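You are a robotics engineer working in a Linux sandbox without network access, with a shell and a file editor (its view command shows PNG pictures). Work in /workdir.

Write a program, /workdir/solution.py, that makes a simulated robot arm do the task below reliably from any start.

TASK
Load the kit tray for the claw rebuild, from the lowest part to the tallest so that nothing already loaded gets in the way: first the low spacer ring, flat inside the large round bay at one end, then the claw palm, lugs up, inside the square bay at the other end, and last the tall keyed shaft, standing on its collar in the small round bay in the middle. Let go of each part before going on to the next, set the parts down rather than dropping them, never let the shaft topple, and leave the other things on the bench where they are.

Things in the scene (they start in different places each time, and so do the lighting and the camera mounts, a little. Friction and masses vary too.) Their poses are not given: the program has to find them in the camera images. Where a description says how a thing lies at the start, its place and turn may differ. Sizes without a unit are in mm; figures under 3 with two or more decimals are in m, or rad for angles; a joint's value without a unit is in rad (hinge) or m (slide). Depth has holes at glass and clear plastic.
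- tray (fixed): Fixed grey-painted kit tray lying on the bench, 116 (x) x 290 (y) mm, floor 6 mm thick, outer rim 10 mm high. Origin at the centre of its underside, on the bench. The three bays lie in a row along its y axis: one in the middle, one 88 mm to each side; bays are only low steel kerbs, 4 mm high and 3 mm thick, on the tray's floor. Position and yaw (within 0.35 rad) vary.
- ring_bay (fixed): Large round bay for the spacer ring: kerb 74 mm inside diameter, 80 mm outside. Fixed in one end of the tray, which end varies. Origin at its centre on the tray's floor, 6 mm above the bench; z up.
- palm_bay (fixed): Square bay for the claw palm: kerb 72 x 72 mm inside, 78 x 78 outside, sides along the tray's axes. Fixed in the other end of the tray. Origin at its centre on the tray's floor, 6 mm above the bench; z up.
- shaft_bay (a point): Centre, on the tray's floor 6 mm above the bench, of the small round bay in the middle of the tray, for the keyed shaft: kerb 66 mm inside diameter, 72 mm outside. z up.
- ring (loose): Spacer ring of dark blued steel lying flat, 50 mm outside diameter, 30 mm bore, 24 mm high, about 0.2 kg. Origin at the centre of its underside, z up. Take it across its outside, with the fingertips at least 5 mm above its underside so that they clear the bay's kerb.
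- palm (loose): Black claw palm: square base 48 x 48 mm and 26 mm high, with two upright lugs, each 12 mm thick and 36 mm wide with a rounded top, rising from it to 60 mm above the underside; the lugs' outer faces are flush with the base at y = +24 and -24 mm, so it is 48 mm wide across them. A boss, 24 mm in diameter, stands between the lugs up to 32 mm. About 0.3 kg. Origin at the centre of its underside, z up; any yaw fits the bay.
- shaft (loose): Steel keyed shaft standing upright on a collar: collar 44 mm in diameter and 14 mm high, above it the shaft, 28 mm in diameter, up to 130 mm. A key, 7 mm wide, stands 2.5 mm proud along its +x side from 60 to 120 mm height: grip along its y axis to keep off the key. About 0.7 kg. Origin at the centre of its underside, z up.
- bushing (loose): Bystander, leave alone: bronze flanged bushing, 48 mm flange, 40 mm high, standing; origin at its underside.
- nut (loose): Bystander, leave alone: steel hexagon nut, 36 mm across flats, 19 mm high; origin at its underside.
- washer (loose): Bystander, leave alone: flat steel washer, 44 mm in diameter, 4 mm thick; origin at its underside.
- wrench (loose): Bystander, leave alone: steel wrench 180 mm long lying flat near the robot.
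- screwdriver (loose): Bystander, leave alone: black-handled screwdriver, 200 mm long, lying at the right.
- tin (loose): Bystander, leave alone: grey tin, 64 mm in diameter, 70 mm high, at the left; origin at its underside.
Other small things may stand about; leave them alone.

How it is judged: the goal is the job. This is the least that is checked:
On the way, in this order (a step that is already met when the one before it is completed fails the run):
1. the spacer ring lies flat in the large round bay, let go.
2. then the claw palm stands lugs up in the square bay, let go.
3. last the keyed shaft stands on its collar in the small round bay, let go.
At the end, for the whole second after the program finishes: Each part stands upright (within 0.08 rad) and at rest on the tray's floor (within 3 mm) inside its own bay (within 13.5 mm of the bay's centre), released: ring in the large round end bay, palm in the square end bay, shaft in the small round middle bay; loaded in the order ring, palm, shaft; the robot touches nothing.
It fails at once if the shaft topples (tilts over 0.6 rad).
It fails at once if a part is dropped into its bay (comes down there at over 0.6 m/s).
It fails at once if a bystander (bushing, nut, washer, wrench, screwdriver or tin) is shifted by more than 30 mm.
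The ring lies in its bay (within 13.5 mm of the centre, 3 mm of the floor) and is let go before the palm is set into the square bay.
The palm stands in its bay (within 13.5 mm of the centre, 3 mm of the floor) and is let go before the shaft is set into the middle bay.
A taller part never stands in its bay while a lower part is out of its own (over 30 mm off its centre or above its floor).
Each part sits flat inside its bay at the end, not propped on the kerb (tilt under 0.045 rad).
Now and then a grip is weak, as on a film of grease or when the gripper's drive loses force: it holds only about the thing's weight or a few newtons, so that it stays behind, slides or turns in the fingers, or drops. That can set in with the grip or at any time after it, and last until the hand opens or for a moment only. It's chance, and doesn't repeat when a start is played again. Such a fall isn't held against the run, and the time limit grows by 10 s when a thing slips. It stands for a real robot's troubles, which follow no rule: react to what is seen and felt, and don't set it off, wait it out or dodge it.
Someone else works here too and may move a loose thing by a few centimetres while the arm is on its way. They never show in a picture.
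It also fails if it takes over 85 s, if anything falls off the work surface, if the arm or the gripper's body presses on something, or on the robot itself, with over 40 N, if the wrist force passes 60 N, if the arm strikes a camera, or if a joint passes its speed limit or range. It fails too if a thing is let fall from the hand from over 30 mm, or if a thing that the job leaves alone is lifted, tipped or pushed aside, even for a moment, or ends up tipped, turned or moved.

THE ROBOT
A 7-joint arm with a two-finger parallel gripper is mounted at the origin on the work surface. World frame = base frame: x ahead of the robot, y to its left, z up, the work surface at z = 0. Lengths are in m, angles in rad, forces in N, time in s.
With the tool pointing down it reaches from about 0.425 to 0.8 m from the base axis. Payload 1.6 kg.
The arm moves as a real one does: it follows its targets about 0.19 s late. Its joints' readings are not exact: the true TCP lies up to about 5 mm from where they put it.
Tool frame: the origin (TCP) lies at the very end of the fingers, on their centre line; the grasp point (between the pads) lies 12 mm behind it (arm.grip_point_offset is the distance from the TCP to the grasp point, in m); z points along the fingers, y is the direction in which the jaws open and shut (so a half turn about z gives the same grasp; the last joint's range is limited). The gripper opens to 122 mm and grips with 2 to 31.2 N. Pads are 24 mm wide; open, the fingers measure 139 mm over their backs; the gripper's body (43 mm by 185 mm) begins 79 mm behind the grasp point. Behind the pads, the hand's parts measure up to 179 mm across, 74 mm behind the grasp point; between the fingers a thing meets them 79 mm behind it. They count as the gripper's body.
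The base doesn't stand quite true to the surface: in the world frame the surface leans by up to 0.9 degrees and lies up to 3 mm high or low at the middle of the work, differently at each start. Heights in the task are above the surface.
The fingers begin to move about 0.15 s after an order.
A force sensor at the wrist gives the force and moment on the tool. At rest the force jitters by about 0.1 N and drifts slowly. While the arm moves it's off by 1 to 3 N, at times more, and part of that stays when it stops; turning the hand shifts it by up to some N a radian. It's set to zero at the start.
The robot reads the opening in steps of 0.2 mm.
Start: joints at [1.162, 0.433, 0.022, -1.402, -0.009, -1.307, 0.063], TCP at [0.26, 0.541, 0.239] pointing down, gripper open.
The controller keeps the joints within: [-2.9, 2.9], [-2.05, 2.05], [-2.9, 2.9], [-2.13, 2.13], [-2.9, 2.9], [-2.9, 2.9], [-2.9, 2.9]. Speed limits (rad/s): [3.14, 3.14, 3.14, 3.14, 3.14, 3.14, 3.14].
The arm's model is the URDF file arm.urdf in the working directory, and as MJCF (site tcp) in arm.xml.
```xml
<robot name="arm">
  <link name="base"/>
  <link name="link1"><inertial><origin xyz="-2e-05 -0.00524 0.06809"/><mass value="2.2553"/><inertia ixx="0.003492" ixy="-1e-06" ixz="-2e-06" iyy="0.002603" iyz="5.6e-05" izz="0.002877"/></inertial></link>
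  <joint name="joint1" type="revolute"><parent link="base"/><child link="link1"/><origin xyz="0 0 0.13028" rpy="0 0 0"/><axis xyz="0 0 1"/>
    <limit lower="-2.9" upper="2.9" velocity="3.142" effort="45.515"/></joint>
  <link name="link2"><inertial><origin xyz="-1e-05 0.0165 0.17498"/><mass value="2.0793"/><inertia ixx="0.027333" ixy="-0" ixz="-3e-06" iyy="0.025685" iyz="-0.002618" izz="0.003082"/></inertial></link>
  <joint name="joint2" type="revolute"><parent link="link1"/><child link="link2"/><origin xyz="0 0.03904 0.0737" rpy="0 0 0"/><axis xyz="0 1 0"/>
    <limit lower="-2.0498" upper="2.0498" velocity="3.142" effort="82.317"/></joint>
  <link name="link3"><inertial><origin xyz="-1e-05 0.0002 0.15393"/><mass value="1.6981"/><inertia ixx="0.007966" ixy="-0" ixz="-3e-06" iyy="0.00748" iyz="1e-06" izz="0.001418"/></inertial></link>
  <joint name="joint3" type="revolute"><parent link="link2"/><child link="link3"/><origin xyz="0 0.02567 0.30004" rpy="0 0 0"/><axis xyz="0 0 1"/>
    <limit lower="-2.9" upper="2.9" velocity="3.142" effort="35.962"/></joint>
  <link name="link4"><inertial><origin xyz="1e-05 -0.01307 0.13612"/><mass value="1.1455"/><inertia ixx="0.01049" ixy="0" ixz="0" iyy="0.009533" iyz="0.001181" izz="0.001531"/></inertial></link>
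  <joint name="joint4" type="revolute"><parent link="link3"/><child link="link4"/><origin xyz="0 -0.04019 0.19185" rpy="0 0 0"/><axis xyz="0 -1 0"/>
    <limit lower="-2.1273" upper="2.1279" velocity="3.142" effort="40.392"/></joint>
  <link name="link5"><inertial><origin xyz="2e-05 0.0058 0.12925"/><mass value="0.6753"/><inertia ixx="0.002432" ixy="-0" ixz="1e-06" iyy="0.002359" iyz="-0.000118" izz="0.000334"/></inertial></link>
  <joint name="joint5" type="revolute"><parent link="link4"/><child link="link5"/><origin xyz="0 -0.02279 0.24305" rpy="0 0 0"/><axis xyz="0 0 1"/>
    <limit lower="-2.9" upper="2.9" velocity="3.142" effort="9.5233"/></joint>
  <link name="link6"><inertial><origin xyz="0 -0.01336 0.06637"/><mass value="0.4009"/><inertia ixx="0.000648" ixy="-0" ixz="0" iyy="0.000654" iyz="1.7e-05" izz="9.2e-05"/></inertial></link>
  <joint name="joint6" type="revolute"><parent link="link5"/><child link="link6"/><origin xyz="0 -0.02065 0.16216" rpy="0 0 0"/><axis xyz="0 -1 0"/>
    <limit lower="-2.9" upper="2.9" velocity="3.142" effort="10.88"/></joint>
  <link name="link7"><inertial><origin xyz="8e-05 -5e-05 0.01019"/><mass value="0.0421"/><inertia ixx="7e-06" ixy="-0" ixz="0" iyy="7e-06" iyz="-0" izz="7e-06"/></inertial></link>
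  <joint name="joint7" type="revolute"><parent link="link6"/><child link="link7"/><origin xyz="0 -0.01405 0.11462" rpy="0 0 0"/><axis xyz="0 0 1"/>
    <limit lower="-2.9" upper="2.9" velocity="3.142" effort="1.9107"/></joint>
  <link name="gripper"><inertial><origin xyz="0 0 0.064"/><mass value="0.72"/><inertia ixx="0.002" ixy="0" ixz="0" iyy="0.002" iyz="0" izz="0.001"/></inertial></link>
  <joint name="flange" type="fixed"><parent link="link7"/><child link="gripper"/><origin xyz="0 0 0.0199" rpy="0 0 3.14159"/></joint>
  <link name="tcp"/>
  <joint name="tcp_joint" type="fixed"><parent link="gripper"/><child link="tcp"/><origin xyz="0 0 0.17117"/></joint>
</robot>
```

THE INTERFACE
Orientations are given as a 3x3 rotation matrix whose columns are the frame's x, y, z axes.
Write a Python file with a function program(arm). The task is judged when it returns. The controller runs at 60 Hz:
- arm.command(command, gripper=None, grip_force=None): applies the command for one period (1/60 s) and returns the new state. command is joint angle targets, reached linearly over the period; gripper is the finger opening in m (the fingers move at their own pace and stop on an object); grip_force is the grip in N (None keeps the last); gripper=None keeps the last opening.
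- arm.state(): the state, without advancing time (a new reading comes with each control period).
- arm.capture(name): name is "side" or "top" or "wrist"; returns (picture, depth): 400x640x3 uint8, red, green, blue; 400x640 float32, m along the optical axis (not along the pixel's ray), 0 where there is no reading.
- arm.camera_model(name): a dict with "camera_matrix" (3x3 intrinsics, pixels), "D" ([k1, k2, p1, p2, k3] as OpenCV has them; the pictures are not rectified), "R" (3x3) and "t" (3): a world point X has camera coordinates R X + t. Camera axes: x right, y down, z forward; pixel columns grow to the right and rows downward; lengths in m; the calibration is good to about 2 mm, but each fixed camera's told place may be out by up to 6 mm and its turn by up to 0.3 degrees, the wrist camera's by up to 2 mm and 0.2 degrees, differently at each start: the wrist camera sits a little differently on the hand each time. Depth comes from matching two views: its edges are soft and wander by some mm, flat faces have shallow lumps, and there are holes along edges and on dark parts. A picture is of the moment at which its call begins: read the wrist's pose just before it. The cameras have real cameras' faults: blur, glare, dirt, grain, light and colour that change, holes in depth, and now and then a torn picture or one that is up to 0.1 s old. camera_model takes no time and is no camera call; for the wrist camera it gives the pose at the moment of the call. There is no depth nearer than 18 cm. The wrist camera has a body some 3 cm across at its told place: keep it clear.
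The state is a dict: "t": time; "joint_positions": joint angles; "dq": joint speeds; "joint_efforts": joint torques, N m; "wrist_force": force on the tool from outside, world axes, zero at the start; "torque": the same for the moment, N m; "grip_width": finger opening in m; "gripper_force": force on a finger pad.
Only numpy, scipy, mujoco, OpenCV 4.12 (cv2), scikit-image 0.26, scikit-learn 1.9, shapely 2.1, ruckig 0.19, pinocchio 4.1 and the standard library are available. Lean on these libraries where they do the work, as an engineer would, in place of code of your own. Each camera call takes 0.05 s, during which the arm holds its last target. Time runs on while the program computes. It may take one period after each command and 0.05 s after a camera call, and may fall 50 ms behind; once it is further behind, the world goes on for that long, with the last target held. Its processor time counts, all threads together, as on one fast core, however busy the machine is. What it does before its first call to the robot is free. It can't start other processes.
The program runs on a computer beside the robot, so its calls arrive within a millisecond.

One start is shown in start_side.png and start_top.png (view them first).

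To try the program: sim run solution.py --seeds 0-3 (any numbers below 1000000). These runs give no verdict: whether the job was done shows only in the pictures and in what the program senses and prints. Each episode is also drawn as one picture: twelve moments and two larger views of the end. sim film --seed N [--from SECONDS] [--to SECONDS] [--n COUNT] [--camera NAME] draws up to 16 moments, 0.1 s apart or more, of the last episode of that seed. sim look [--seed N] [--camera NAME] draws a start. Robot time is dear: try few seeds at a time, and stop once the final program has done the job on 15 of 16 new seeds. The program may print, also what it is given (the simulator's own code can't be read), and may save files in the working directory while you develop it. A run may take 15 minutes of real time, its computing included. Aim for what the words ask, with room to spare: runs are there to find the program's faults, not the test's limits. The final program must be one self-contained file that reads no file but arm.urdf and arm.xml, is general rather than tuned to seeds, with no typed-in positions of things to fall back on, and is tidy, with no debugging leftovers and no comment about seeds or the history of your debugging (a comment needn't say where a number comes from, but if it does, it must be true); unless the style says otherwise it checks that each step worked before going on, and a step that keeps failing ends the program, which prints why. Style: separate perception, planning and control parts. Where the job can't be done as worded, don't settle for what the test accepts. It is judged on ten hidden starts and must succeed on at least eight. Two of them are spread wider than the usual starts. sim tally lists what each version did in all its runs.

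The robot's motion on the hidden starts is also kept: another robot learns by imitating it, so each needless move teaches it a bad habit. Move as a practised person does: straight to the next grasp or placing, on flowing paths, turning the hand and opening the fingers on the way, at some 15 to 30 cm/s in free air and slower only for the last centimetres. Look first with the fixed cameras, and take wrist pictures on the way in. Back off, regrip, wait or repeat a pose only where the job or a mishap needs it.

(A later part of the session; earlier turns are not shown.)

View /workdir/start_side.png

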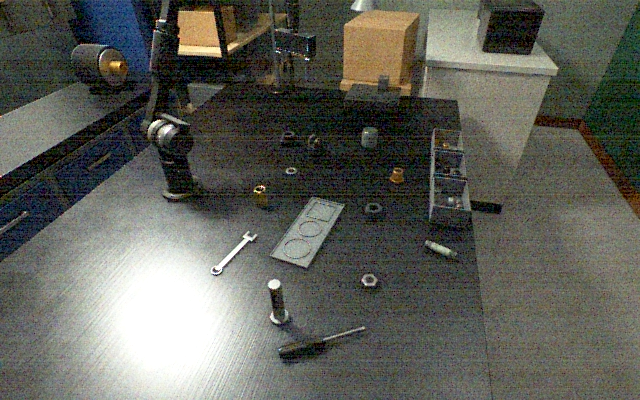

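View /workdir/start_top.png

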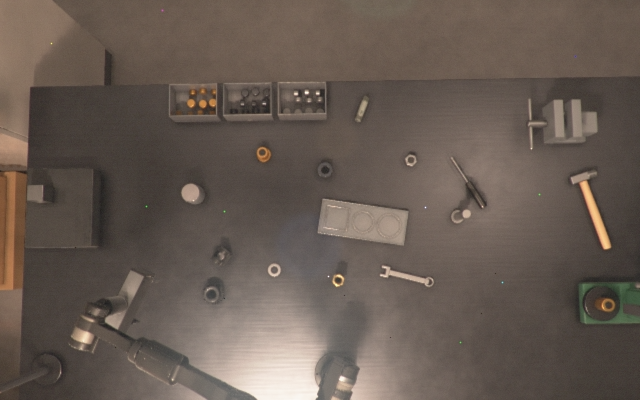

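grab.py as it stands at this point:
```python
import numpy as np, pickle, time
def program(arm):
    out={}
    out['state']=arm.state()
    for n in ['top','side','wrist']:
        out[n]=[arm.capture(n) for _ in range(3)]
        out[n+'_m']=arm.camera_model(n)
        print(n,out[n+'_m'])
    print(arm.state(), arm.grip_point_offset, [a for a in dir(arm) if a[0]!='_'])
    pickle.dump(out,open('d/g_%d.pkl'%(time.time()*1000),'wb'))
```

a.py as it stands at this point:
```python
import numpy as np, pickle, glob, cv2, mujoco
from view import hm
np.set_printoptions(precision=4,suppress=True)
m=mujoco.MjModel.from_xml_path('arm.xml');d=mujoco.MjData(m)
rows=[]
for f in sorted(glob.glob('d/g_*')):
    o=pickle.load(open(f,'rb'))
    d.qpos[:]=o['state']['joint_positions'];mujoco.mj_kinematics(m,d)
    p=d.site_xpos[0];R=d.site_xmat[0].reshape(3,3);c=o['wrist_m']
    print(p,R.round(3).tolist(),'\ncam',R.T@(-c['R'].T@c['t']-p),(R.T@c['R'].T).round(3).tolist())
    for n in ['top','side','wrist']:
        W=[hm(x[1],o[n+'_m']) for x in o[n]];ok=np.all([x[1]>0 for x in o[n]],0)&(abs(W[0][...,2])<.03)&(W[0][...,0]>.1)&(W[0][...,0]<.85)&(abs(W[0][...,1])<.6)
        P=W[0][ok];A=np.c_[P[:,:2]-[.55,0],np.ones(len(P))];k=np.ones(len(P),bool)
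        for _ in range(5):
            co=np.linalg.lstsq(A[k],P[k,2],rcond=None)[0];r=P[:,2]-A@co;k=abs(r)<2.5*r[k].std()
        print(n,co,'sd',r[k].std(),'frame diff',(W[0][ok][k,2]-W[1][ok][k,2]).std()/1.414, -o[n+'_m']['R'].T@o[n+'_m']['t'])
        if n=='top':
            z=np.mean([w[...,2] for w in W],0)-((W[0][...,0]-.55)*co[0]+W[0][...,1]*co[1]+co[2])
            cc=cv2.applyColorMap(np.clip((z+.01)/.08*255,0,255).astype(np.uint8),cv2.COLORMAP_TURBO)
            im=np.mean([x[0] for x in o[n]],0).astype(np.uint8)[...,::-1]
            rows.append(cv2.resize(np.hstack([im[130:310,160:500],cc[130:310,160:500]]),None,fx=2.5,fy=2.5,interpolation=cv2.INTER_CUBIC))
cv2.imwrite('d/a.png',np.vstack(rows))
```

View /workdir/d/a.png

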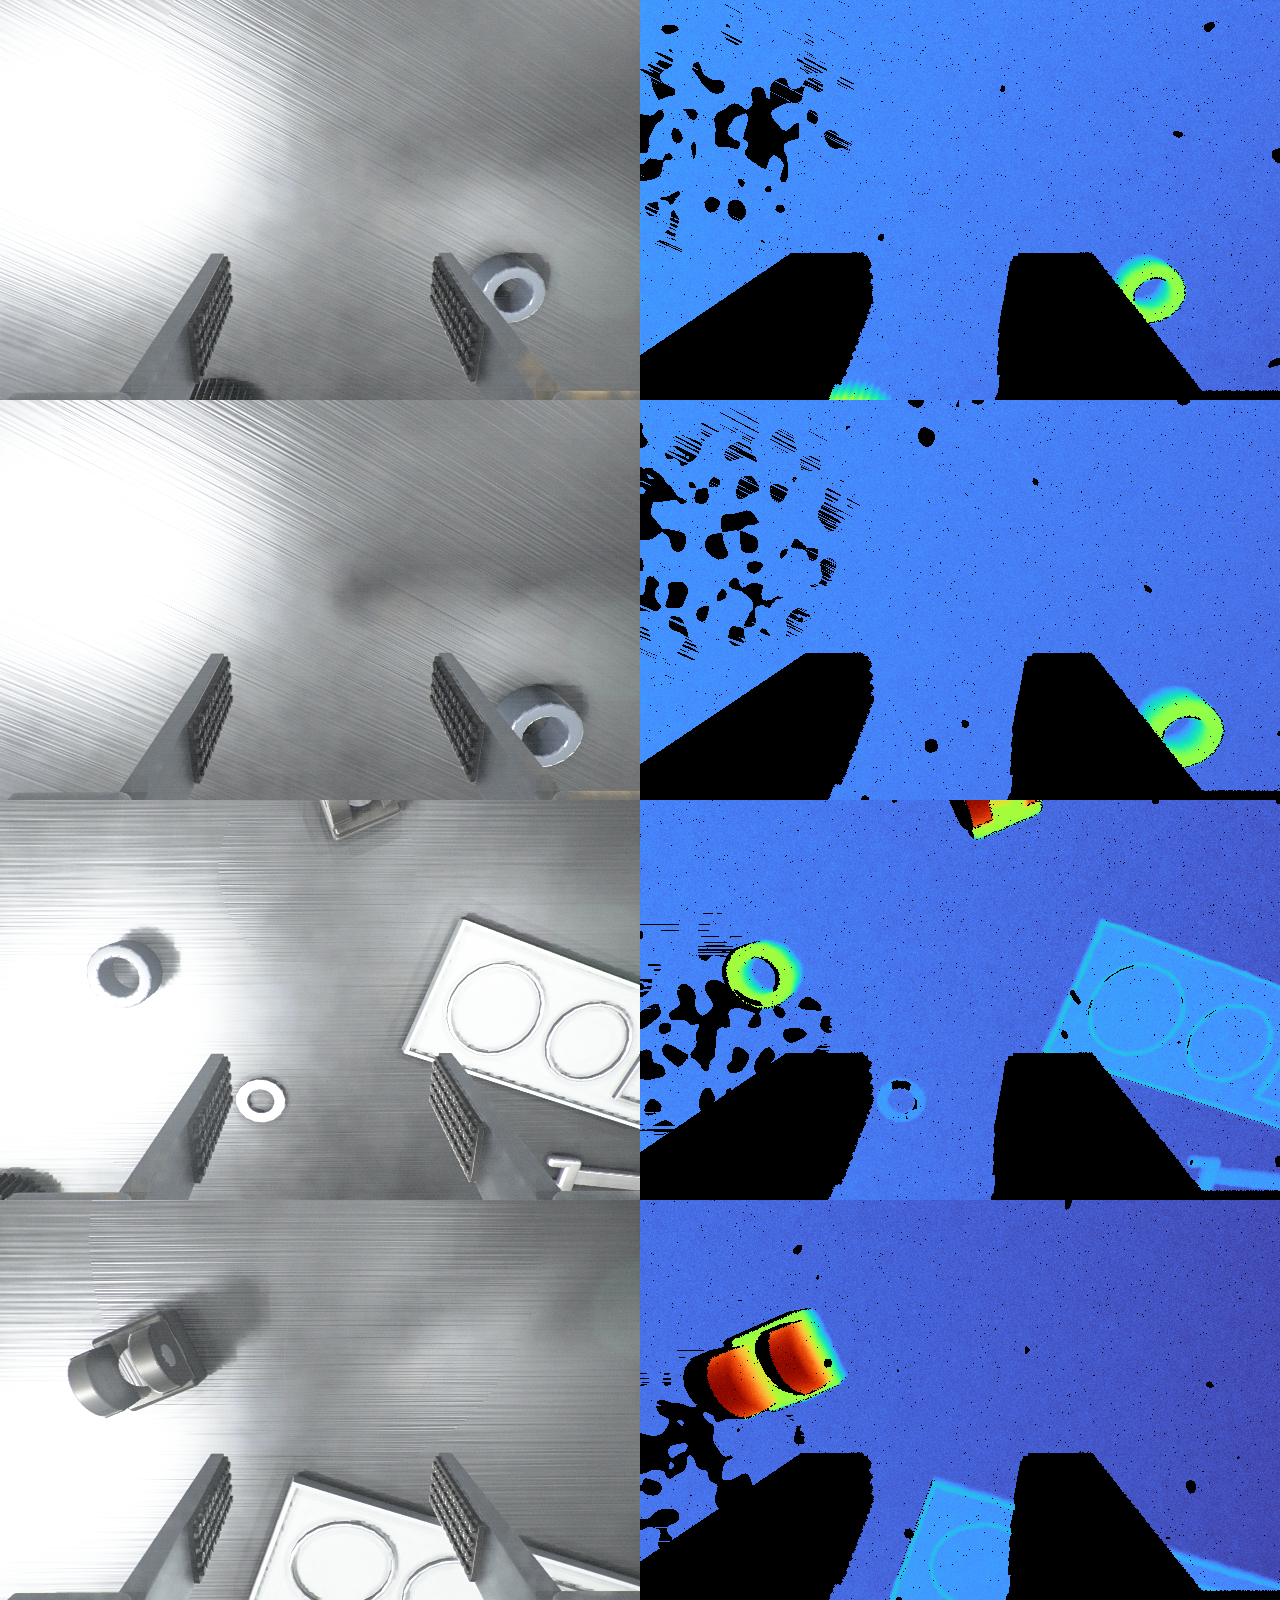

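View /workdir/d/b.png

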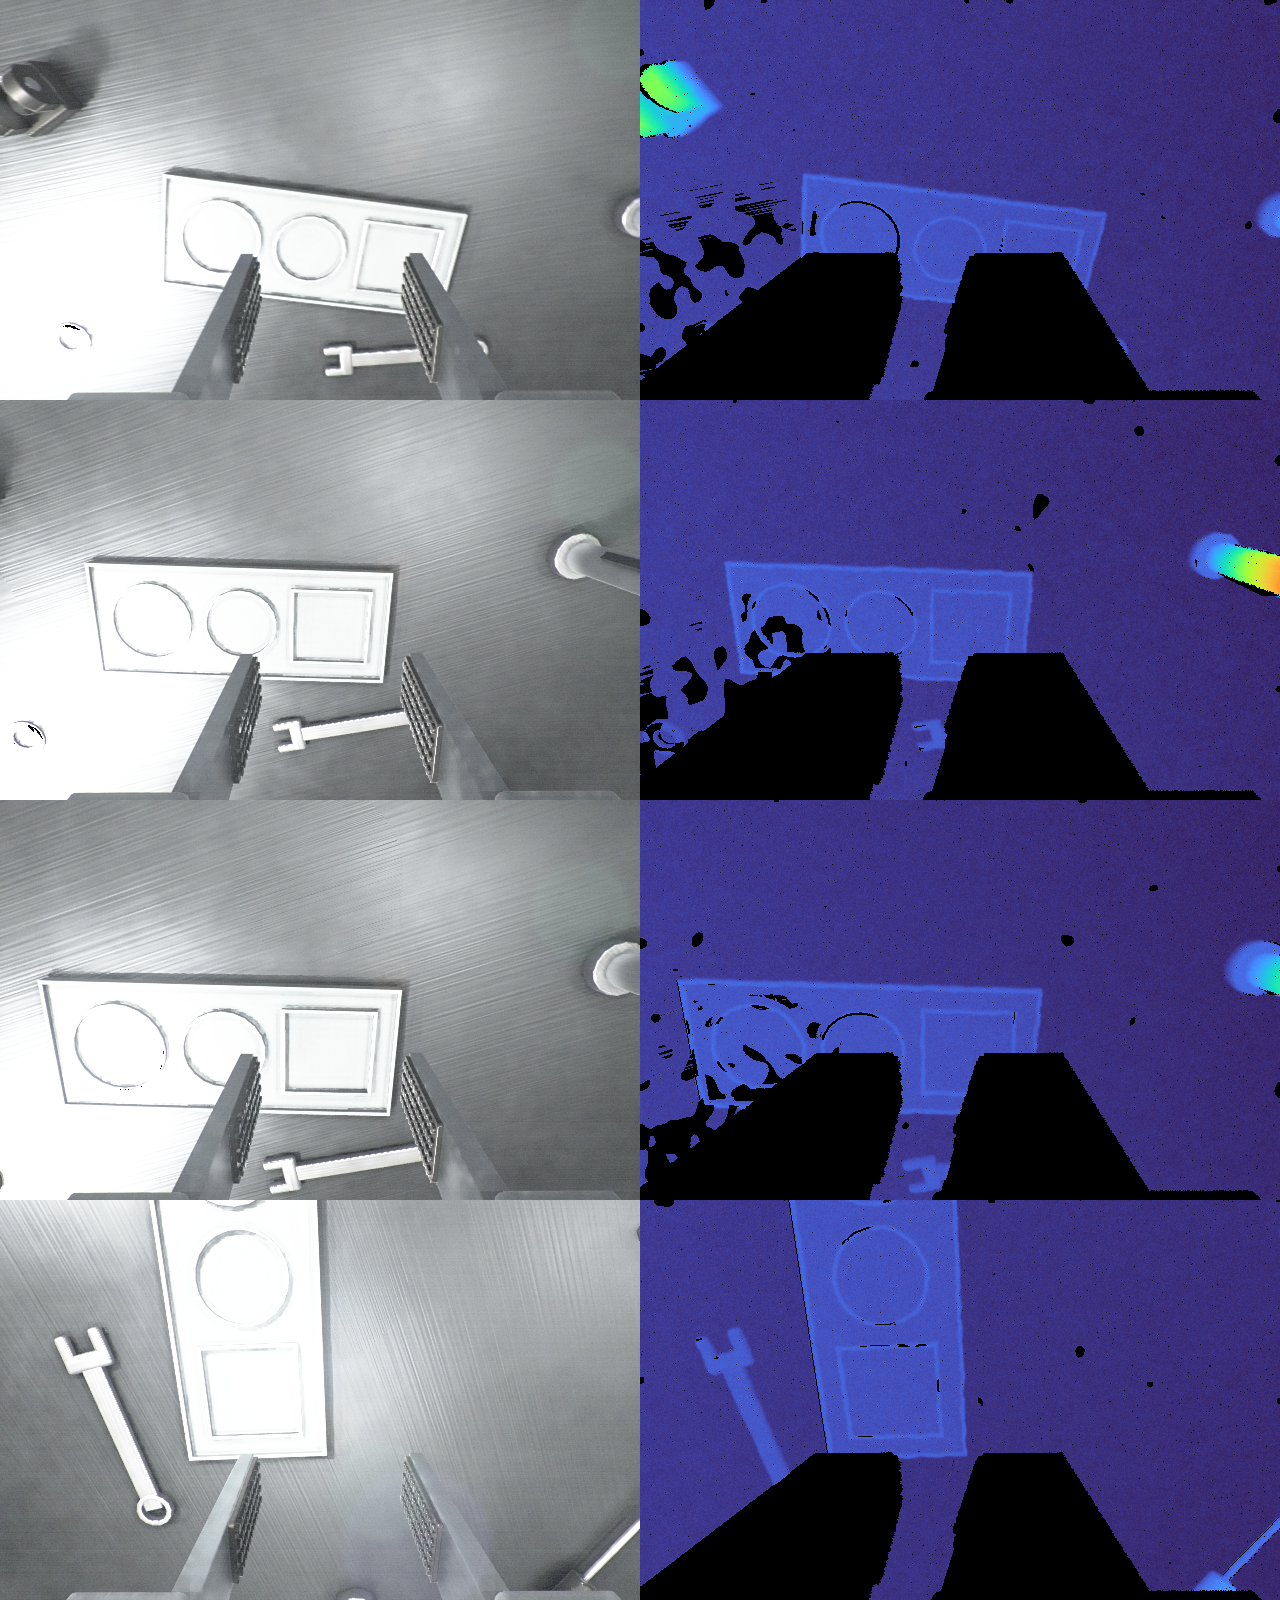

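```bash
cd /workdir; cat > grab.py <<'E'
import numpy as np, pickle
def program(arm):
    out={'state':arm.state()}
    for n,k in [('top',3),('side',2)]:
        out[n]=[arm.capture(n) for _ in range(k)]
        out[n+'_m']=arm.camera_model(n)
    tag='%05d'%(abs(out['top_m']['t'][0])*1e8%1e5);print(tag)
    pickle.dump(out,open('d/g_%s.pkl'%tag,'wb'))
E
sim run grab.py --seeds 4-19 | grep -v -e peaks -e printed | paste - - 
cat > a.py <<'E'
import numpy as np, pickle, glob, cv2
def hm(depth,m):
    K=m['camera_matrix'];v,u=np.mgrid[:400,:640]
    p=cv2.undistortPoints(np.stack([u,v],-1).reshape(-1,1,2).astype(np.float32),K,m['D']).reshape(400,640,2)
    X=np.dstack([p*depth[...,None],depth]);return (X-m['t'])@m['R']
if __name__=='__main__':
  rows=[]
  for f in sorted(glob.glob('d/g_?????.pkl')):
    o=pickle.load(open(f,'rb'));im,d=o['top'][0];z=hm(d,o['top_m'])[...,2]
    cc=cv2.applyColorMap(np.clip((z+.015)/.09*255,0,255).astype(np.uint8),cv2.COLORMAP_TURBO);cc[d==0]=0
    r=np.hstack([im[110:320,130:530,::-1],cc[110:320,130:530]]);cv2.putText(r,f[4:9],(5,15),0,.5,(0,0,255));rows.append(r)
  cv2.imwrite('d/a.png',np.hstack([np.vstack(rows[:8]),np.vstack(rows[8:])]))
E
python3 a.py
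```

View /workdir/d/a.png

```text
seed 4: ran (1.55 s)	    72693
seed 5: ran (1.55 s)	    65806
seed 6: ran (1.55 s)	    63783
seed 7: ran (1.55 s)	    67518
seed 8: ran (1.55 s)	    31963
seed 9: ran (1.55 s)	    04525
seed 10: ran (1.55 s)	    96884
seed 11: ran (1.55 s)	    08297
seed 12: ran (1.55 s)	    69794
seed 13: ran (1.55 s)	    33103
seed 14: ran (1.55 s)	    00189
seed 15: ran (1.55 s)	    39093
seed 16: ran (1.55 s)	    27199
seed 17: ran (1.55 s)	    06306
seed 18: ran (1.55 s)	    20711
seed 19: ran (1.55 s)	    78466
16 run
```

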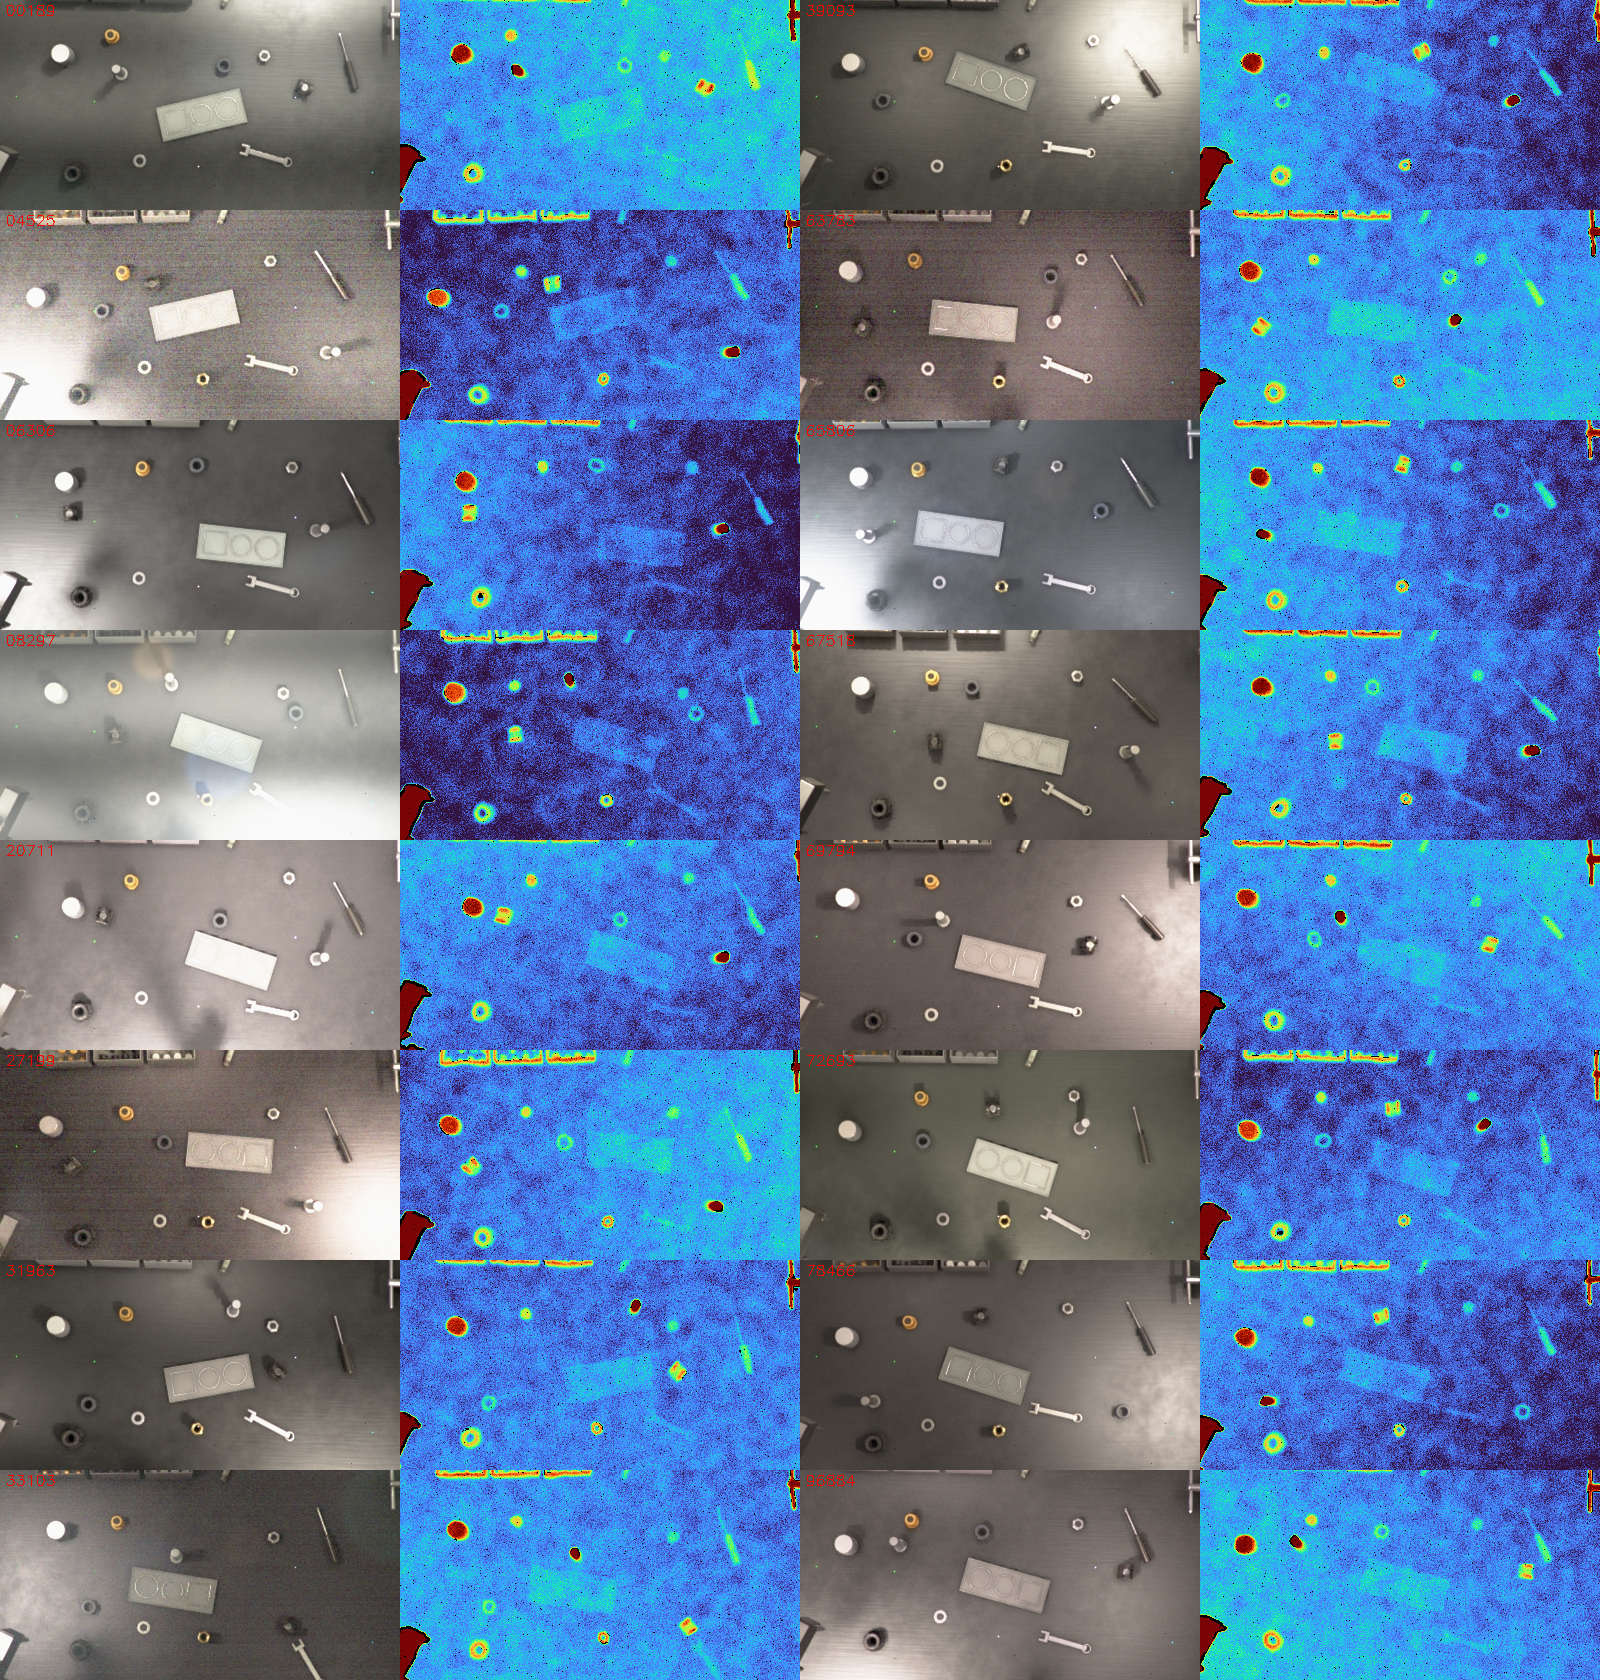

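```bash
cd /workdir; cat > p1.py <<'E'
"""Load the kit tray: spacer ring, then claw palm, then keyed shaft.

Perception finds the tray and the parts by matching their shapes against height maps, first from
the fixed cameras and then, on the way in, from the wrist camera. Planning picks the hand's turn
and the heights that clear the other things. Control turns that into smooth, guarded motion.

Unless said otherwise, places are in the bench frame (the base frame, tilted and shifted so that
the bench is z = 0) and a planar pose is (x, y, yaw).
"""
from collections import deque
from dataclasses import dataclass
from typing import Callable

import cv2
import mujoco
import numpy as np
from ruckig import InputParameter, OutputParameter, Ruckig, Synchronization
from scipy.spatial.transform import Rotation

cv2.setNumThreads(1)


# ======================================================================================
# The job
# ======================================================================================

TRAY_HALF = np.array([0.058, 0.145])
TRAY_FLOOR = 0.006
TRAY_RIM = 0.010
BAY_PITCH = 0.088


def ring_shape(x, y):
    r = np.hypot(x, y)
    return 0.024 * ((r > 0.015) & (r < 0.025))


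def palm_shape(x, y):
    base = np.maximum(abs(x), abs(y)) < 0.024
    lugs = base & (abs(y) > 0.012) & (abs(x) < 0.018)
    lug_top = 0.042 + np.sqrt(np.maximum(0.018 ** 2 - x ** 2, 0))
    return np.max([0.026 * base, 0.032 * (np.hypot(x, y) < 0.012), lug_top * lugs], axis=0)


def shaft_shape(x, y):
    r = np.hypot(x, y)
    return np.maximum(0.014 * (r < 0.022), 0.130 * (r < 0.014))


def kerb_lines(x, y):
    """Distance from the kerbs' centre lines. The tray's +y is taken to be the ring's end."""
    return np.min([abs(np.hypot(x, y - BAY_PITCH) - 0.0385),
                   abs(np.hypot(x, y) - 0.0345),
                   abs(np.maximum(abs(x), abs(y + BAY_PITCH)) - 0.0375)], axis=0)


def tray_inset(x, y):
    """Distance inwards from the tray's outline."""
    return np.minimum(TRAY_HALF[0] - abs(x), TRAY_HALF[1] - abs(y))


def tray_shape(x, y):
    raised = (tray_inset(x, y) < 0.004) | (kerb_lines(x, y) < 0.0015)
    return (tray_inset(x, y) > 0) * np.where(raised, TRAY_RIM, TRAY_FLOOR)


def tray_lines(x, y):
    return 1.0 * ((abs(tray_inset(x, y) - 0.001) < 0.002) | (kerb_lines(x, y) < 0.002))


@dataclass(frozen=True)
class Part:
    name: str
    shape: Callable      # height of its upper surface over its own x, y
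    height: float
    radius: float        # of the circle round its footprint
    grip_width: float
    grip_height: float   # of the fingertips above its underside
    carry_height: float  # of its underside above the bench, where nothing is in the way
    weight: float
    bay: float           # its bay's place along the tray's y axis


RING = Part("ring", ring_shape, 0.024, 0.025, 0.050, 0.009, 0.060, 2.0, BAY_PITCH)
PALM = Part("palm", palm_shape, 0.060, 0.034, 0.048, 0.014, 0.055, 2.9, -BAY_PITCH)
SHAFT = Part("shaft", shaft_shape, 0.130, 0.022, 0.028, 0.068, 0.030, 6.9, 0.0)
PARTS = (RING, PALM, SHAFT)


class Failure(Exception):
    """The job cannot go on."""


class Mishap(Exception):
    """A step went wrong and may be tried again."""


def wrap(angle, period=2 * np.pi):
    return (angle + period / 2) % period - period / 2


def turned(xy, angle):
    c, s = np.cos(angle), np.sin(angle)
    return np.asarray(xy) @ np.array([[c, s], [-s, c]])


def to_local(xy, pose):
    return turned(xy - pose[:2], -pose[2])


def bay_centre(tray, part):
    return tray[:2] + turned([0, part.bay], tray[2])


# ======================================================================================
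# Perception
# ======================================================================================

CELL = 0.002
BENCH_WINDOW = (np.array([0.56, 0.0]), np.array([0.36, 0.72]))  # centre, half size
PART_REACH = (0.36, 0.86)


class Bench:
    """The bench frame, from the plane z = a x + b y + c in the base frame."""

    def __init__(self, plane=(0.0, 0.0, 0.0)):
        a, b, c = plane
        self.axes = Rotation.from_rotvec([b, -a, 0]).as_matrix()
        self.origin = np.array([0, 0, c])


def fit_plane(points):
    """Robust z = a x + b y + c through the bulk of roughly level points."""
    basis = np.c_[points[:, :2], np.ones(len(points))]
    error = points[:, 2] - np.median(points[:, 2])
    for _ in range(4):
        keep = abs(error) <= 3 * np.median(abs(error))
        plane = np.linalg.lstsq(basis[keep], points[keep, 2], rcond=None)[0]
        error = points[:, 2] - basis @ plane
    return plane


class View:
    """A picture and its depth, with the camera's pose in the bench frame."""

    _rays = {}

    def __init__(self, picture, depth, model, bench):
        self.picture, self.depth = picture, depth
        self.matrix, self.distortion = model["camera_matrix"], model["D"]
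        self.axes = model["R"] @ bench.axes
        self.eye = (-model["R"].T @ model["t"] - bench.origin) @ bench.axes
        key = self.matrix.tobytes()
        if key not in View._rays:
            size = depth.shape[::-1]
            rays = cv2.initInverseRectificationMap(
                self.matrix, self.distortion, None, np.eye(3), size, cv2.CV_32FC2)[0]
            View._rays[key] = np.dstack([rays, np.ones_like(depth)])
        self.rays = View._rays[key]

    def pixels(self, points):
        camera = (points - self.eye) @ self.axes.T
        flat = camera[..., :2] / np.maximum(camera[..., 2:], 1e-3)
        r2 = np.minimum((flat ** 2).sum(-1, keepdims=True), 1.5)
        k1, k2, _, _, k3 = self.distortion
        flat = flat * (1 + r2 * (k1 + r2 * (k2 + r2 * k3)))
        return flat * self.matrix.diagonal()[:2] + self.matrix[:2, 2]

    def cloud(self, region=np.s_[:, :]):
        return (self.rays[region] * self.depth[region][..., None]) @ self.axes + self.eye

    def points(self, centre, half, height, stride=1):
        """The measured points over a rectangle of the bench, up to about the given height."""
        corners = np.array([[*(centre + half * [i, j]), z]
                            for i in (-1, 1) for j in (-1, 1) for z in (0, height)])
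        pixels = np.clip(self.pixels(corners), 0, self.depth.shape[::-1]).astype(int)
        (u0, v0), (u1, v1) = pixels.min(0), pixels.max(0)
        region = np.s_[v0:v1:stride, u0:u1:stride]
        points = self.cloud(region)[self.depth[region] > 0]
        return points[(abs(points[:, :2] - centre) < half).all(1) & (points[:, 2] < height)]

    def grey_at(self, points):
        pixels = self.pixels(points).astype(np.float32)
        grey = cv2.cvtColor(self.picture, cv2.COLOR_RGB2GRAY).astype(np.float32)
        return cv2.remap(grey, pixels, None, cv2.INTER_CUBIC, borderMode=cv2.BORDER_REPLICATE)


class Grid:
    """Values over a rectangle of the bench, indexed [x, y], each with a weight of 0 to 1."""

    def __init__(self, corner, value, weight):
        self.corner, self.value, self.weight = corner, value, weight

    @classmethod
    def of_heights(cls, points, centre, half, blur):
        corner, shape = centre - half, tuple(np.ceil(2 * half / CELL).astype(int) + 1)
        cells = np.rint((points[:, :2] - corner) / CELL).astype(int)
        flat = np.ravel_multi_index(cells.T, shape, mode="clip")
        count, total = (cv2.GaussianBlur(np.bincount(flat, w, np.prod(shape)).reshape(shape)
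                                         .astype(np.float32), (0, 0), blur / CELL)
                        for w in (None, points[:, 2]))
        usual = np.median(count[::3, ::3][count[::3, ::3] > 0.05]) if len(points) > 50 else 1.0
        return cls(corner, total / np.maximum(count, 1e-4), np.minimum(count / float(usual), 1))

    def around(self, centre, half):
        low = np.maximum(np.rint((centre - half - self.corner) / CELL).astype(int), 0)
        high = np.rint((centre + half - self.corner) / CELL).astype(int) + 1
        region = np.s_[low[0]:high[0], low[1]:high[1]]
        return Grid(self.corner + low * CELL, self.value[region], self.weight[region])

    def places(self):
        return self.corner + CELL * np.moveaxis(np.indices(self.value.shape), 0, -1)


class Template:
    """A shape and the strip of bench round it, blurred as a camera sees it."""

    def __init__(self, shape, half, blur, disc=False):
        self.half, self.disc, fine = np.asarray(half), disc, 4
        self.n = int(np.ceil((self.half.max() if disc else np.hypot(*half)) / CELL))
        axis = np.arange(-self.n * fine, self.n * fine + 1) * CELL / fine
        x, y = np.meshgrid(axis, axis, indexing="ij")
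        value = cv2.GaussianBlur(shape(x, y).astype(np.float32), (0, 0), blur / CELL * fine)
        mask = np.hypot(x, y) <= half[0] if disc else (abs(x) <= half[0]) & (abs(y) <= half[1])
        self.layers = np.dstack([value, mask.astype(np.float32)])[::2, ::2].copy()

    def extent(self, yaw):
        c, s = abs(np.cos(yaw)), abs(np.sin(yaw))
        return self.half if self.disc else np.array([[c, s], [s, c]]) @ self.half

    def draw(self, yaw, cells):
        """Value and mask at this yaw, reaching the given number of cells each way."""
        c, s = 2 * np.cos(yaw), 2 * np.sin(yaw)
        linear = np.array([[c, -s], [s, c]])
        affine = np.c_[linear, 2 * self.n - linear @ cells[::-1]]
        layers = cv2.warpAffine(self.layers, affine, tuple(2 * cells[::-1] + 1),
                                flags=cv2.INTER_LINEAR | cv2.WARP_INVERSE_MAP)
        return cv2.split(layers)


@dataclass
class Match:
    pose: np.ndarray
    misfit: float  # 0 for a perfect match, about 1 for bare bench
    seen: float    # share of the shape that had depth readings


def vertex(costs, i):
    """Offset from index i to the lowest point of the parabola through its neighbours."""
    if not 0 < i < len(costs) - 1:
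        return 0.0
    bend = costs[i - 1] - 2 * costs[i] + costs[i + 1]
    return 0.5 * (costs[i - 1] - costs[i + 1]) / bend if 0 < bend < np.inf else 0.0


def match(grid, template, yaws, min_seen=0.3):
    """The pose at which the template differs least from the grid, or None."""
    def correlate(image, kernel):
        return cv2.matchTemplate(image, kernel, cv2.TM_CCORR)

    cells = np.ceil(np.max([template.extent(yaw) for yaw in yaws], axis=0) / CELL).astype(int)
    if (np.array(grid.value.shape) <= 2 * cells).any():
        return None
    weighted = grid.weight * grid.value
    own, found = None, []
    for yaw in yaws:
        value, mask = template.draw(yaw, cells)
        if own is None or not template.disc:
            own = correlate(weighted * grid.value, mask)
        energy = correlate(grid.weight, mask * value ** 2)
        seen = energy / (mask * value ** 2).sum()
        cost = (own - 2 * correlate(weighted, mask * value) + energy) / np.maximum(energy, 1e-9)
        cost[seen < min_seen] = np.inf
        i, j = np.unravel_index(cost.argmin(), cost.shape)
        cell = cells + [i + vertex(cost[:, j], i), j + vertex(cost[i], j)]
        found.append(Match(np.r_[grid.corner + cell * CELL, yaw], cost[i, j], seen[i, j]))
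    misfits = [m.misfit for m in found]
    k = int(np.argmin(misfits))
    if len(yaws) > 1:
        found[k].pose[2] += vertex(misfits, k) * (yaws[1] - yaws[0])
    return found[k] if np.isfinite(misfits[k]) else None


def part_templates(blur):
    return {part: Template(part.shape, [part.radius + 0.008] * 2, blur, disc=True) for part in PARTS}


FAR_TEMPLATES, NEAR_TEMPLATES = part_templates(0.0033), part_templates(0.0015)
FAR_TRAY = Template(tray_shape, TRAY_HALF + 0.02, 0.004)
NEAR_TRAY = Template(tray_shape, TRAY_HALF + 0.008, 0.0016)
TRAY_LINES = Template(tray_lines, TRAY_HALF + 0.008, 0.002)
KERB_LINES = Template(lambda x, y: kerb_lines(x, y) < 0.002, TRAY_HALF - 0.009, 0.002)


def match_part(grid, part, templates):
    """Match a part; of the three, only the palm shows its yaw in its outline."""
    if part is not PALM:
        return match(grid, templates[part], [0.0])
    rough = match(grid, templates[part], np.arange(8) * np.pi / 8)
    if rough is None:
        return None
    near = grid.around(rough.pose[:2], templates[part].half + 0.008)
    return match(near, templates[part], rough.pose[2] + np.linspace(-0.24, 0.24, 5)) or rough


class Survey:
    """What the fixed cameras show of the whole bench."""

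    def __init__(self, shots, bench=None):
        """shots: for "top" and "side", the camera's model and a list of (picture, depth)."""
        merged = {name: (*self._merge(frames), model) for name, (model, frames) in shots.items()}
        rough = View(*merged["top"], Bench()).points(*BENCH_WINDOW, 0.05, stride=4)
        self.bench = bench or Bench(fit_plane(rough))
        self.top, self.side = (View(*merged[name], self.bench) for name in ("top", "side"))
        arm = (self.top.cloud()[..., 2] > 0.16) & (self.top.depth > 0)
        self.top.depth[cv2.dilate(arm.astype(np.uint8), np.ones((9, 9), np.uint8)) > 0] = 0
        points = self.top.points(*BENCH_WINDOW, 0.16)
        self.grid = Grid.of_heights(points[points[:, 2] > -0.03], *BENCH_WINDOW, 0.002)

    @staticmethod
    def _merge(frames):
        pictures, depths = (np.array(stack) for stack in zip(*frames))
        depth = depths.sum(0) / np.maximum((depths > 0).sum(0), 1).astype(np.float32)
        return (pictures.sum(0, dtype=np.uint16) // len(frames)).astype(np.uint8), depth

    def _raised(self, height):
        return (self.grid.value > height) & (self.grid.weight > 0.2)

    def candidates(self, part):
        """Matches of the part to each separate thing on the bench, best first."""
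        _, labels, stats, centres = cv2.connectedComponentsWithStats(
            self._raised(0.45 * part.height if part is not PALM else 0.018).astype(np.uint8))
        found = []
        for stat, centre in zip(stats[1:], centres[1:]):
            place = self.grid.corner + centre[::-1] * CELL
            span = max(stat[cv2.CC_STAT_WIDTH], stat[cv2.CC_STAT_HEIGHT]) * CELL
            if 0.7 * part.grip_width < span < 0.16 and PART_REACH[0] < np.hypot(*place) < PART_REACH[1]:
                near = self.grid.around(place, part.radius + 0.012 + span / 2)
                found.append(match_part(near, part, FAR_TEMPLATES))
        return sorted(filter(None, found), key=lambda m: m.misfit)

    def tray(self):
        """The tray's pose: roughly from its height, then exactly, with its end, from its lines."""
        things = cv2.dilate(self._raised(0.015).astype(np.uint8), np.ones((5, 5), np.uint8))
        low = Grid(self.grid.corner, self.grid.value, self.grid.weight * (things == 0))
        rough = match(low.around(BENCH_WINDOW[0], np.array([0.3, 0.45])), FAR_TRAY,
                      np.linspace(-0.6, 0.6, 7), min_seen=0.7)
        if rough:
            rough = match(low.around(rough.pose[:2], FAR_TRAY.extent(rough.pose[2]) + 0.045),
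                          FAR_TRAY, rough.pose[2] + np.linspace(-0.1, 0.1, 5))
        if rough is None or rough.misfit > 0.6:
            raise Failure("the tray is not to be seen")
        (pose, top_vote), (_, side_vote) = (self._tray_by_lines(view, rough.pose)
                                            for view in (self.top, self.side))
        self.dbg = (rough.misfit, rough.pose - pose, top_vote, side_vote)
        return pose + [0, 0, 0 if top_vote + side_vote > 0 else np.pi]

    @staticmethod
    def _tray_by_lines(view, rough):
        """The pose that fits the picture's lines, and how much better than with its ends swapped."""
        half = TRAY_LINES.extent(rough[2]) + 0.034
        shape = tuple(np.ceil(2 * half / CELL).astype(int))
        grid = Grid(rough[:2] - half, np.zeros(shape), np.ones(shape, np.float32))
        grey = view.grey_at(np.dstack([grid.places(), np.full(shape, TRAY_RIM - 0.001)]))
        detail = abs(cv2.GaussianBlur(grey, (0, 0), 0.7) - cv2.GaussianBlur(grey, (0, 0), 2.5))
        detail = cv2.GaussianBlur(detail, (0, 0), 1.0)
        grid.value = np.minimum(detail / max(float(np.percentile(detail, 93)), 1e-3), 1) * 0.7
        fits = [match(grid, TRAY_LINES, rough[2] + end + np.linspace(-0.06, 0.06, 5)) for end in (0, np.pi)]
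        pose = min(fits, key=lambda m: m.misfit).pose
        pose[2] = rough[2] + wrap(pose[2] - rough[2], np.pi)
        cells = np.ceil(KERB_LINES.extent(pose[2]) / CELL).astype(int)
        inner = Grid(grid.corner, detail, grid.weight).around(pose[:2], (cells + 2) * CELL).value
        scores = []
        for end in (0, np.pi):
            value, mask = KERB_LINES.draw(pose[2] + end, cells)
            scores.append(cv2.matchTemplate(inner, value, cv2.TM_CCOEFF_NORMED, mask=mask).max())
        return pose, np.nan_to_num(scores[0] - scores[1])

    def obstacles(self, known):
        """Points (x, y, height) on everything that stands on the bench, bar the known parts."""
        peaks = cv2.dilate(self.grid.value * (self.grid.weight > 0.2), np.ones((3, 3), np.uint8))
        raised = self._raised(0.011)[::3, ::3]
        points = np.c_[self.grid.places()[::3, ::3][raised], peaks[::3, ::3][raised]]
        for part, pose in known.items():
            eye = self.top.eye
            shadow = (pose[:2] - eye[:2]) * part.height / (eye[2] - part.height)
            offset = points[:, :2] - pose[:2]
            along = np.clip(offset @ shadow / max(shadow @ shadow, 1e-9), 0, 1)
            points = points[np.hypot(*(offset - along[:, None] * shadow).T) > part.radius + 0.008]
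        return points
E
cat > t1.py <<'E'
import pickle,glob,time,numpy as np,cv2
from p1 import *
np.set_printoptions(precision=3,suppress=True,linewidth=200)
rows=[]
for f in sorted(glob.glob('d/g_*.pkl')):
    o=pickle.load(open(f,'rb'));t0=time.process_time()
    s=Survey({n:(o[n+'_m'],o[n][:3 if n=='top' else 2]) for n in('top','side')});t1=time.process_time()
    c={p:s.candidates(p) for p in PARTS};t2=time.process_time();tr=s.tray();t3=time.process_time();ob=s.obstacles({p:c[p][0].pose for p in PARTS})
    print(f[-9:-4],np.array([t1-t0,t2-t1,t3-t2]),*[np.array([m.misfit for m in c[p][:2]]) for p in PARTS],'tray %.2f'%s.dbg[0],s.dbg[1],np.array(s.dbg[2:]),len(ob))
    im=cv2.resize(s.top.picture[...,::-1],None,fx=1,fy=1).copy()
    P=lambda xy,z:tuple(np.rint(s.top.pixels(np.r_[xy,z])).astype(int))
    for p,col in zip(PARTS,[(0,0,255),(0,255,0),(255,0,0)]):
        cv2.circle(im,P(c[p][0].pose[:2],0),12,col);cv2.circle(im,P(bay_centre(tr,p),.006),2,col,-1)
    rows.append(im[110:320,130:530])
cv2.imwrite('d/a.png',np.vstack([np.hstack(rows[i:i+4]) for i in range(0,20,4)]))
E
OMP_NUM_THREADS=1 python3 t1.py
```

View /workdir/d/a.png

```text
00189 [0.232 0.162 0.26 ] [0.107 0.701] [0.046 0.265] [0.094 0.564] tray 0.21 [-0.02  -0.028 -0.002] [-0.047 -0.189] 1656
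04525 [0.07  0.176 0.328] [0.062 0.415] [0.048 0.273] [0.094 0.573] tray 0.22 [-0.02  -0.025 -0.003] [-0.031 -0.174] 1552
06306 [0.068 0.133 0.259] [0.093 0.584] [0.059 0.307] [0.069 0.584] tray 0.19 [ 0.024 -0.028 -0.   ] [ 0.02  -0.197] 1638
08297 [0.071 0.221 0.312] [0.083 0.666] [0.072 0.306] [0.107 0.611] tray 0.22 [ 0.016 -0.03   0.038] [-0.048  0.06 ] 1711
49529 [0.078 0.157 0.365] [0.078 0.71 ] [0.093 0.285] [0.108 0.577] tray 0.13 [ 0.022 -0.03   0.021] [-0.04   0.198] 1614
49716 [0.08  0.164 0.343] [0.078 0.692] [0.071 0.267] [0.102 0.551] tray 0.14 [ 0.004 -0.    -0.006] [0.154 0.282] 1632
50070 [0.07  0.164 0.27 ] [0.064 0.741] [0.039 0.22 ] [0.083 0.577] tray 0.13 [ 0.02  -0.032  0.024] [-0.024  0.04 ] 1568
50184 [0.06  0.162 0.331] [0.131 0.835] [0.037 0.3  ] [0.098 0.561] tray 0.20 [-0.024 -0.021 -0.033] [-0.028  0.212] 1585
20711 [0.053 0.129 0.305] [0.04  0.685] [0.101 0.275] [0.087 0.573] tray 0.16 [ 0.02  -0.028 -0.006] [-0.04  -0.217] 1589
27199 [0.067 0.131 0.234] [0.185 0.632] [0.087 0.327] [0.096 0.569] tray 0.16 [-0.022  0.028 -0.005] [0.023 0.237] 1622
31963 [0.097 0.225 0.23 ] [0.086 0.591] [0.05  0.288] [0.053 0.565] tray 0.14 [ 0.003 -0.002  0.032] [-0.226 -0.036] 1571
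33103 [0.052 0.134 0.227] [0.125 0.634] [0.028 0.258] [0.056 0.559] tray 0.17 [ 0.003 -0.004  0.003] [0.173 0.195] 1585
39093 [0.044 0.11  0.226] [0.077 0.754] [0.063 0.266] [0.08  0.564] tray 0.18 [-0.003  0.002  0.024] [-0.202 -0.253] 1631
63783 [0.046 0.148 0.191] [0.143 0.61 ] [0.075 0.305] [0.038 0.576] tray 0.15 [ 0.024 -0.023  0.025] [-0.035  0.037] 1629
65806 [0.045 0.12  0.218] [0.098 0.701] [0.052 0.324] [0.084 0.565] tray 0.16 [ 0.023 -0.025 -0.043] [ 0.037 -0.049] 1659
67518 [0.057 0.154 0.197] [0.109 0.67 ] [0.03  0.287] [0.169 0.56 ] tray 0.16 [-0.02   0.026  0.006] [0.04  0.188] 1657
69794 [0.057 0.16  0.354] [0.078 0.78 ] [0.075 0.261] [0.053 0.551] tray 0.19 [-0.019  0.025  0.007] [0.018 0.238] 1569
72693 [0.081 0.202 0.37 ] [0.073 0.735] [0.04  0.287] [0.062 0.571] tray 0.19 [ 0.02  -0.03   0.018] [-0.052  0.191] 1661
78466 [0.053 0.171 0.249] [0.054 0.675] [0.022 0.333] [0.092 0.584] tray 0.14 [-0.004  0.003  0.041] [-0.167 -0.193] 1633
96884 [0.056 0.145 0.316] [0.084 0.706] [0.025 0.336] [0.12  0.586] tray 0.20 [ 0.02  -0.027  0.004] [-0.035  0.265] 1548
```

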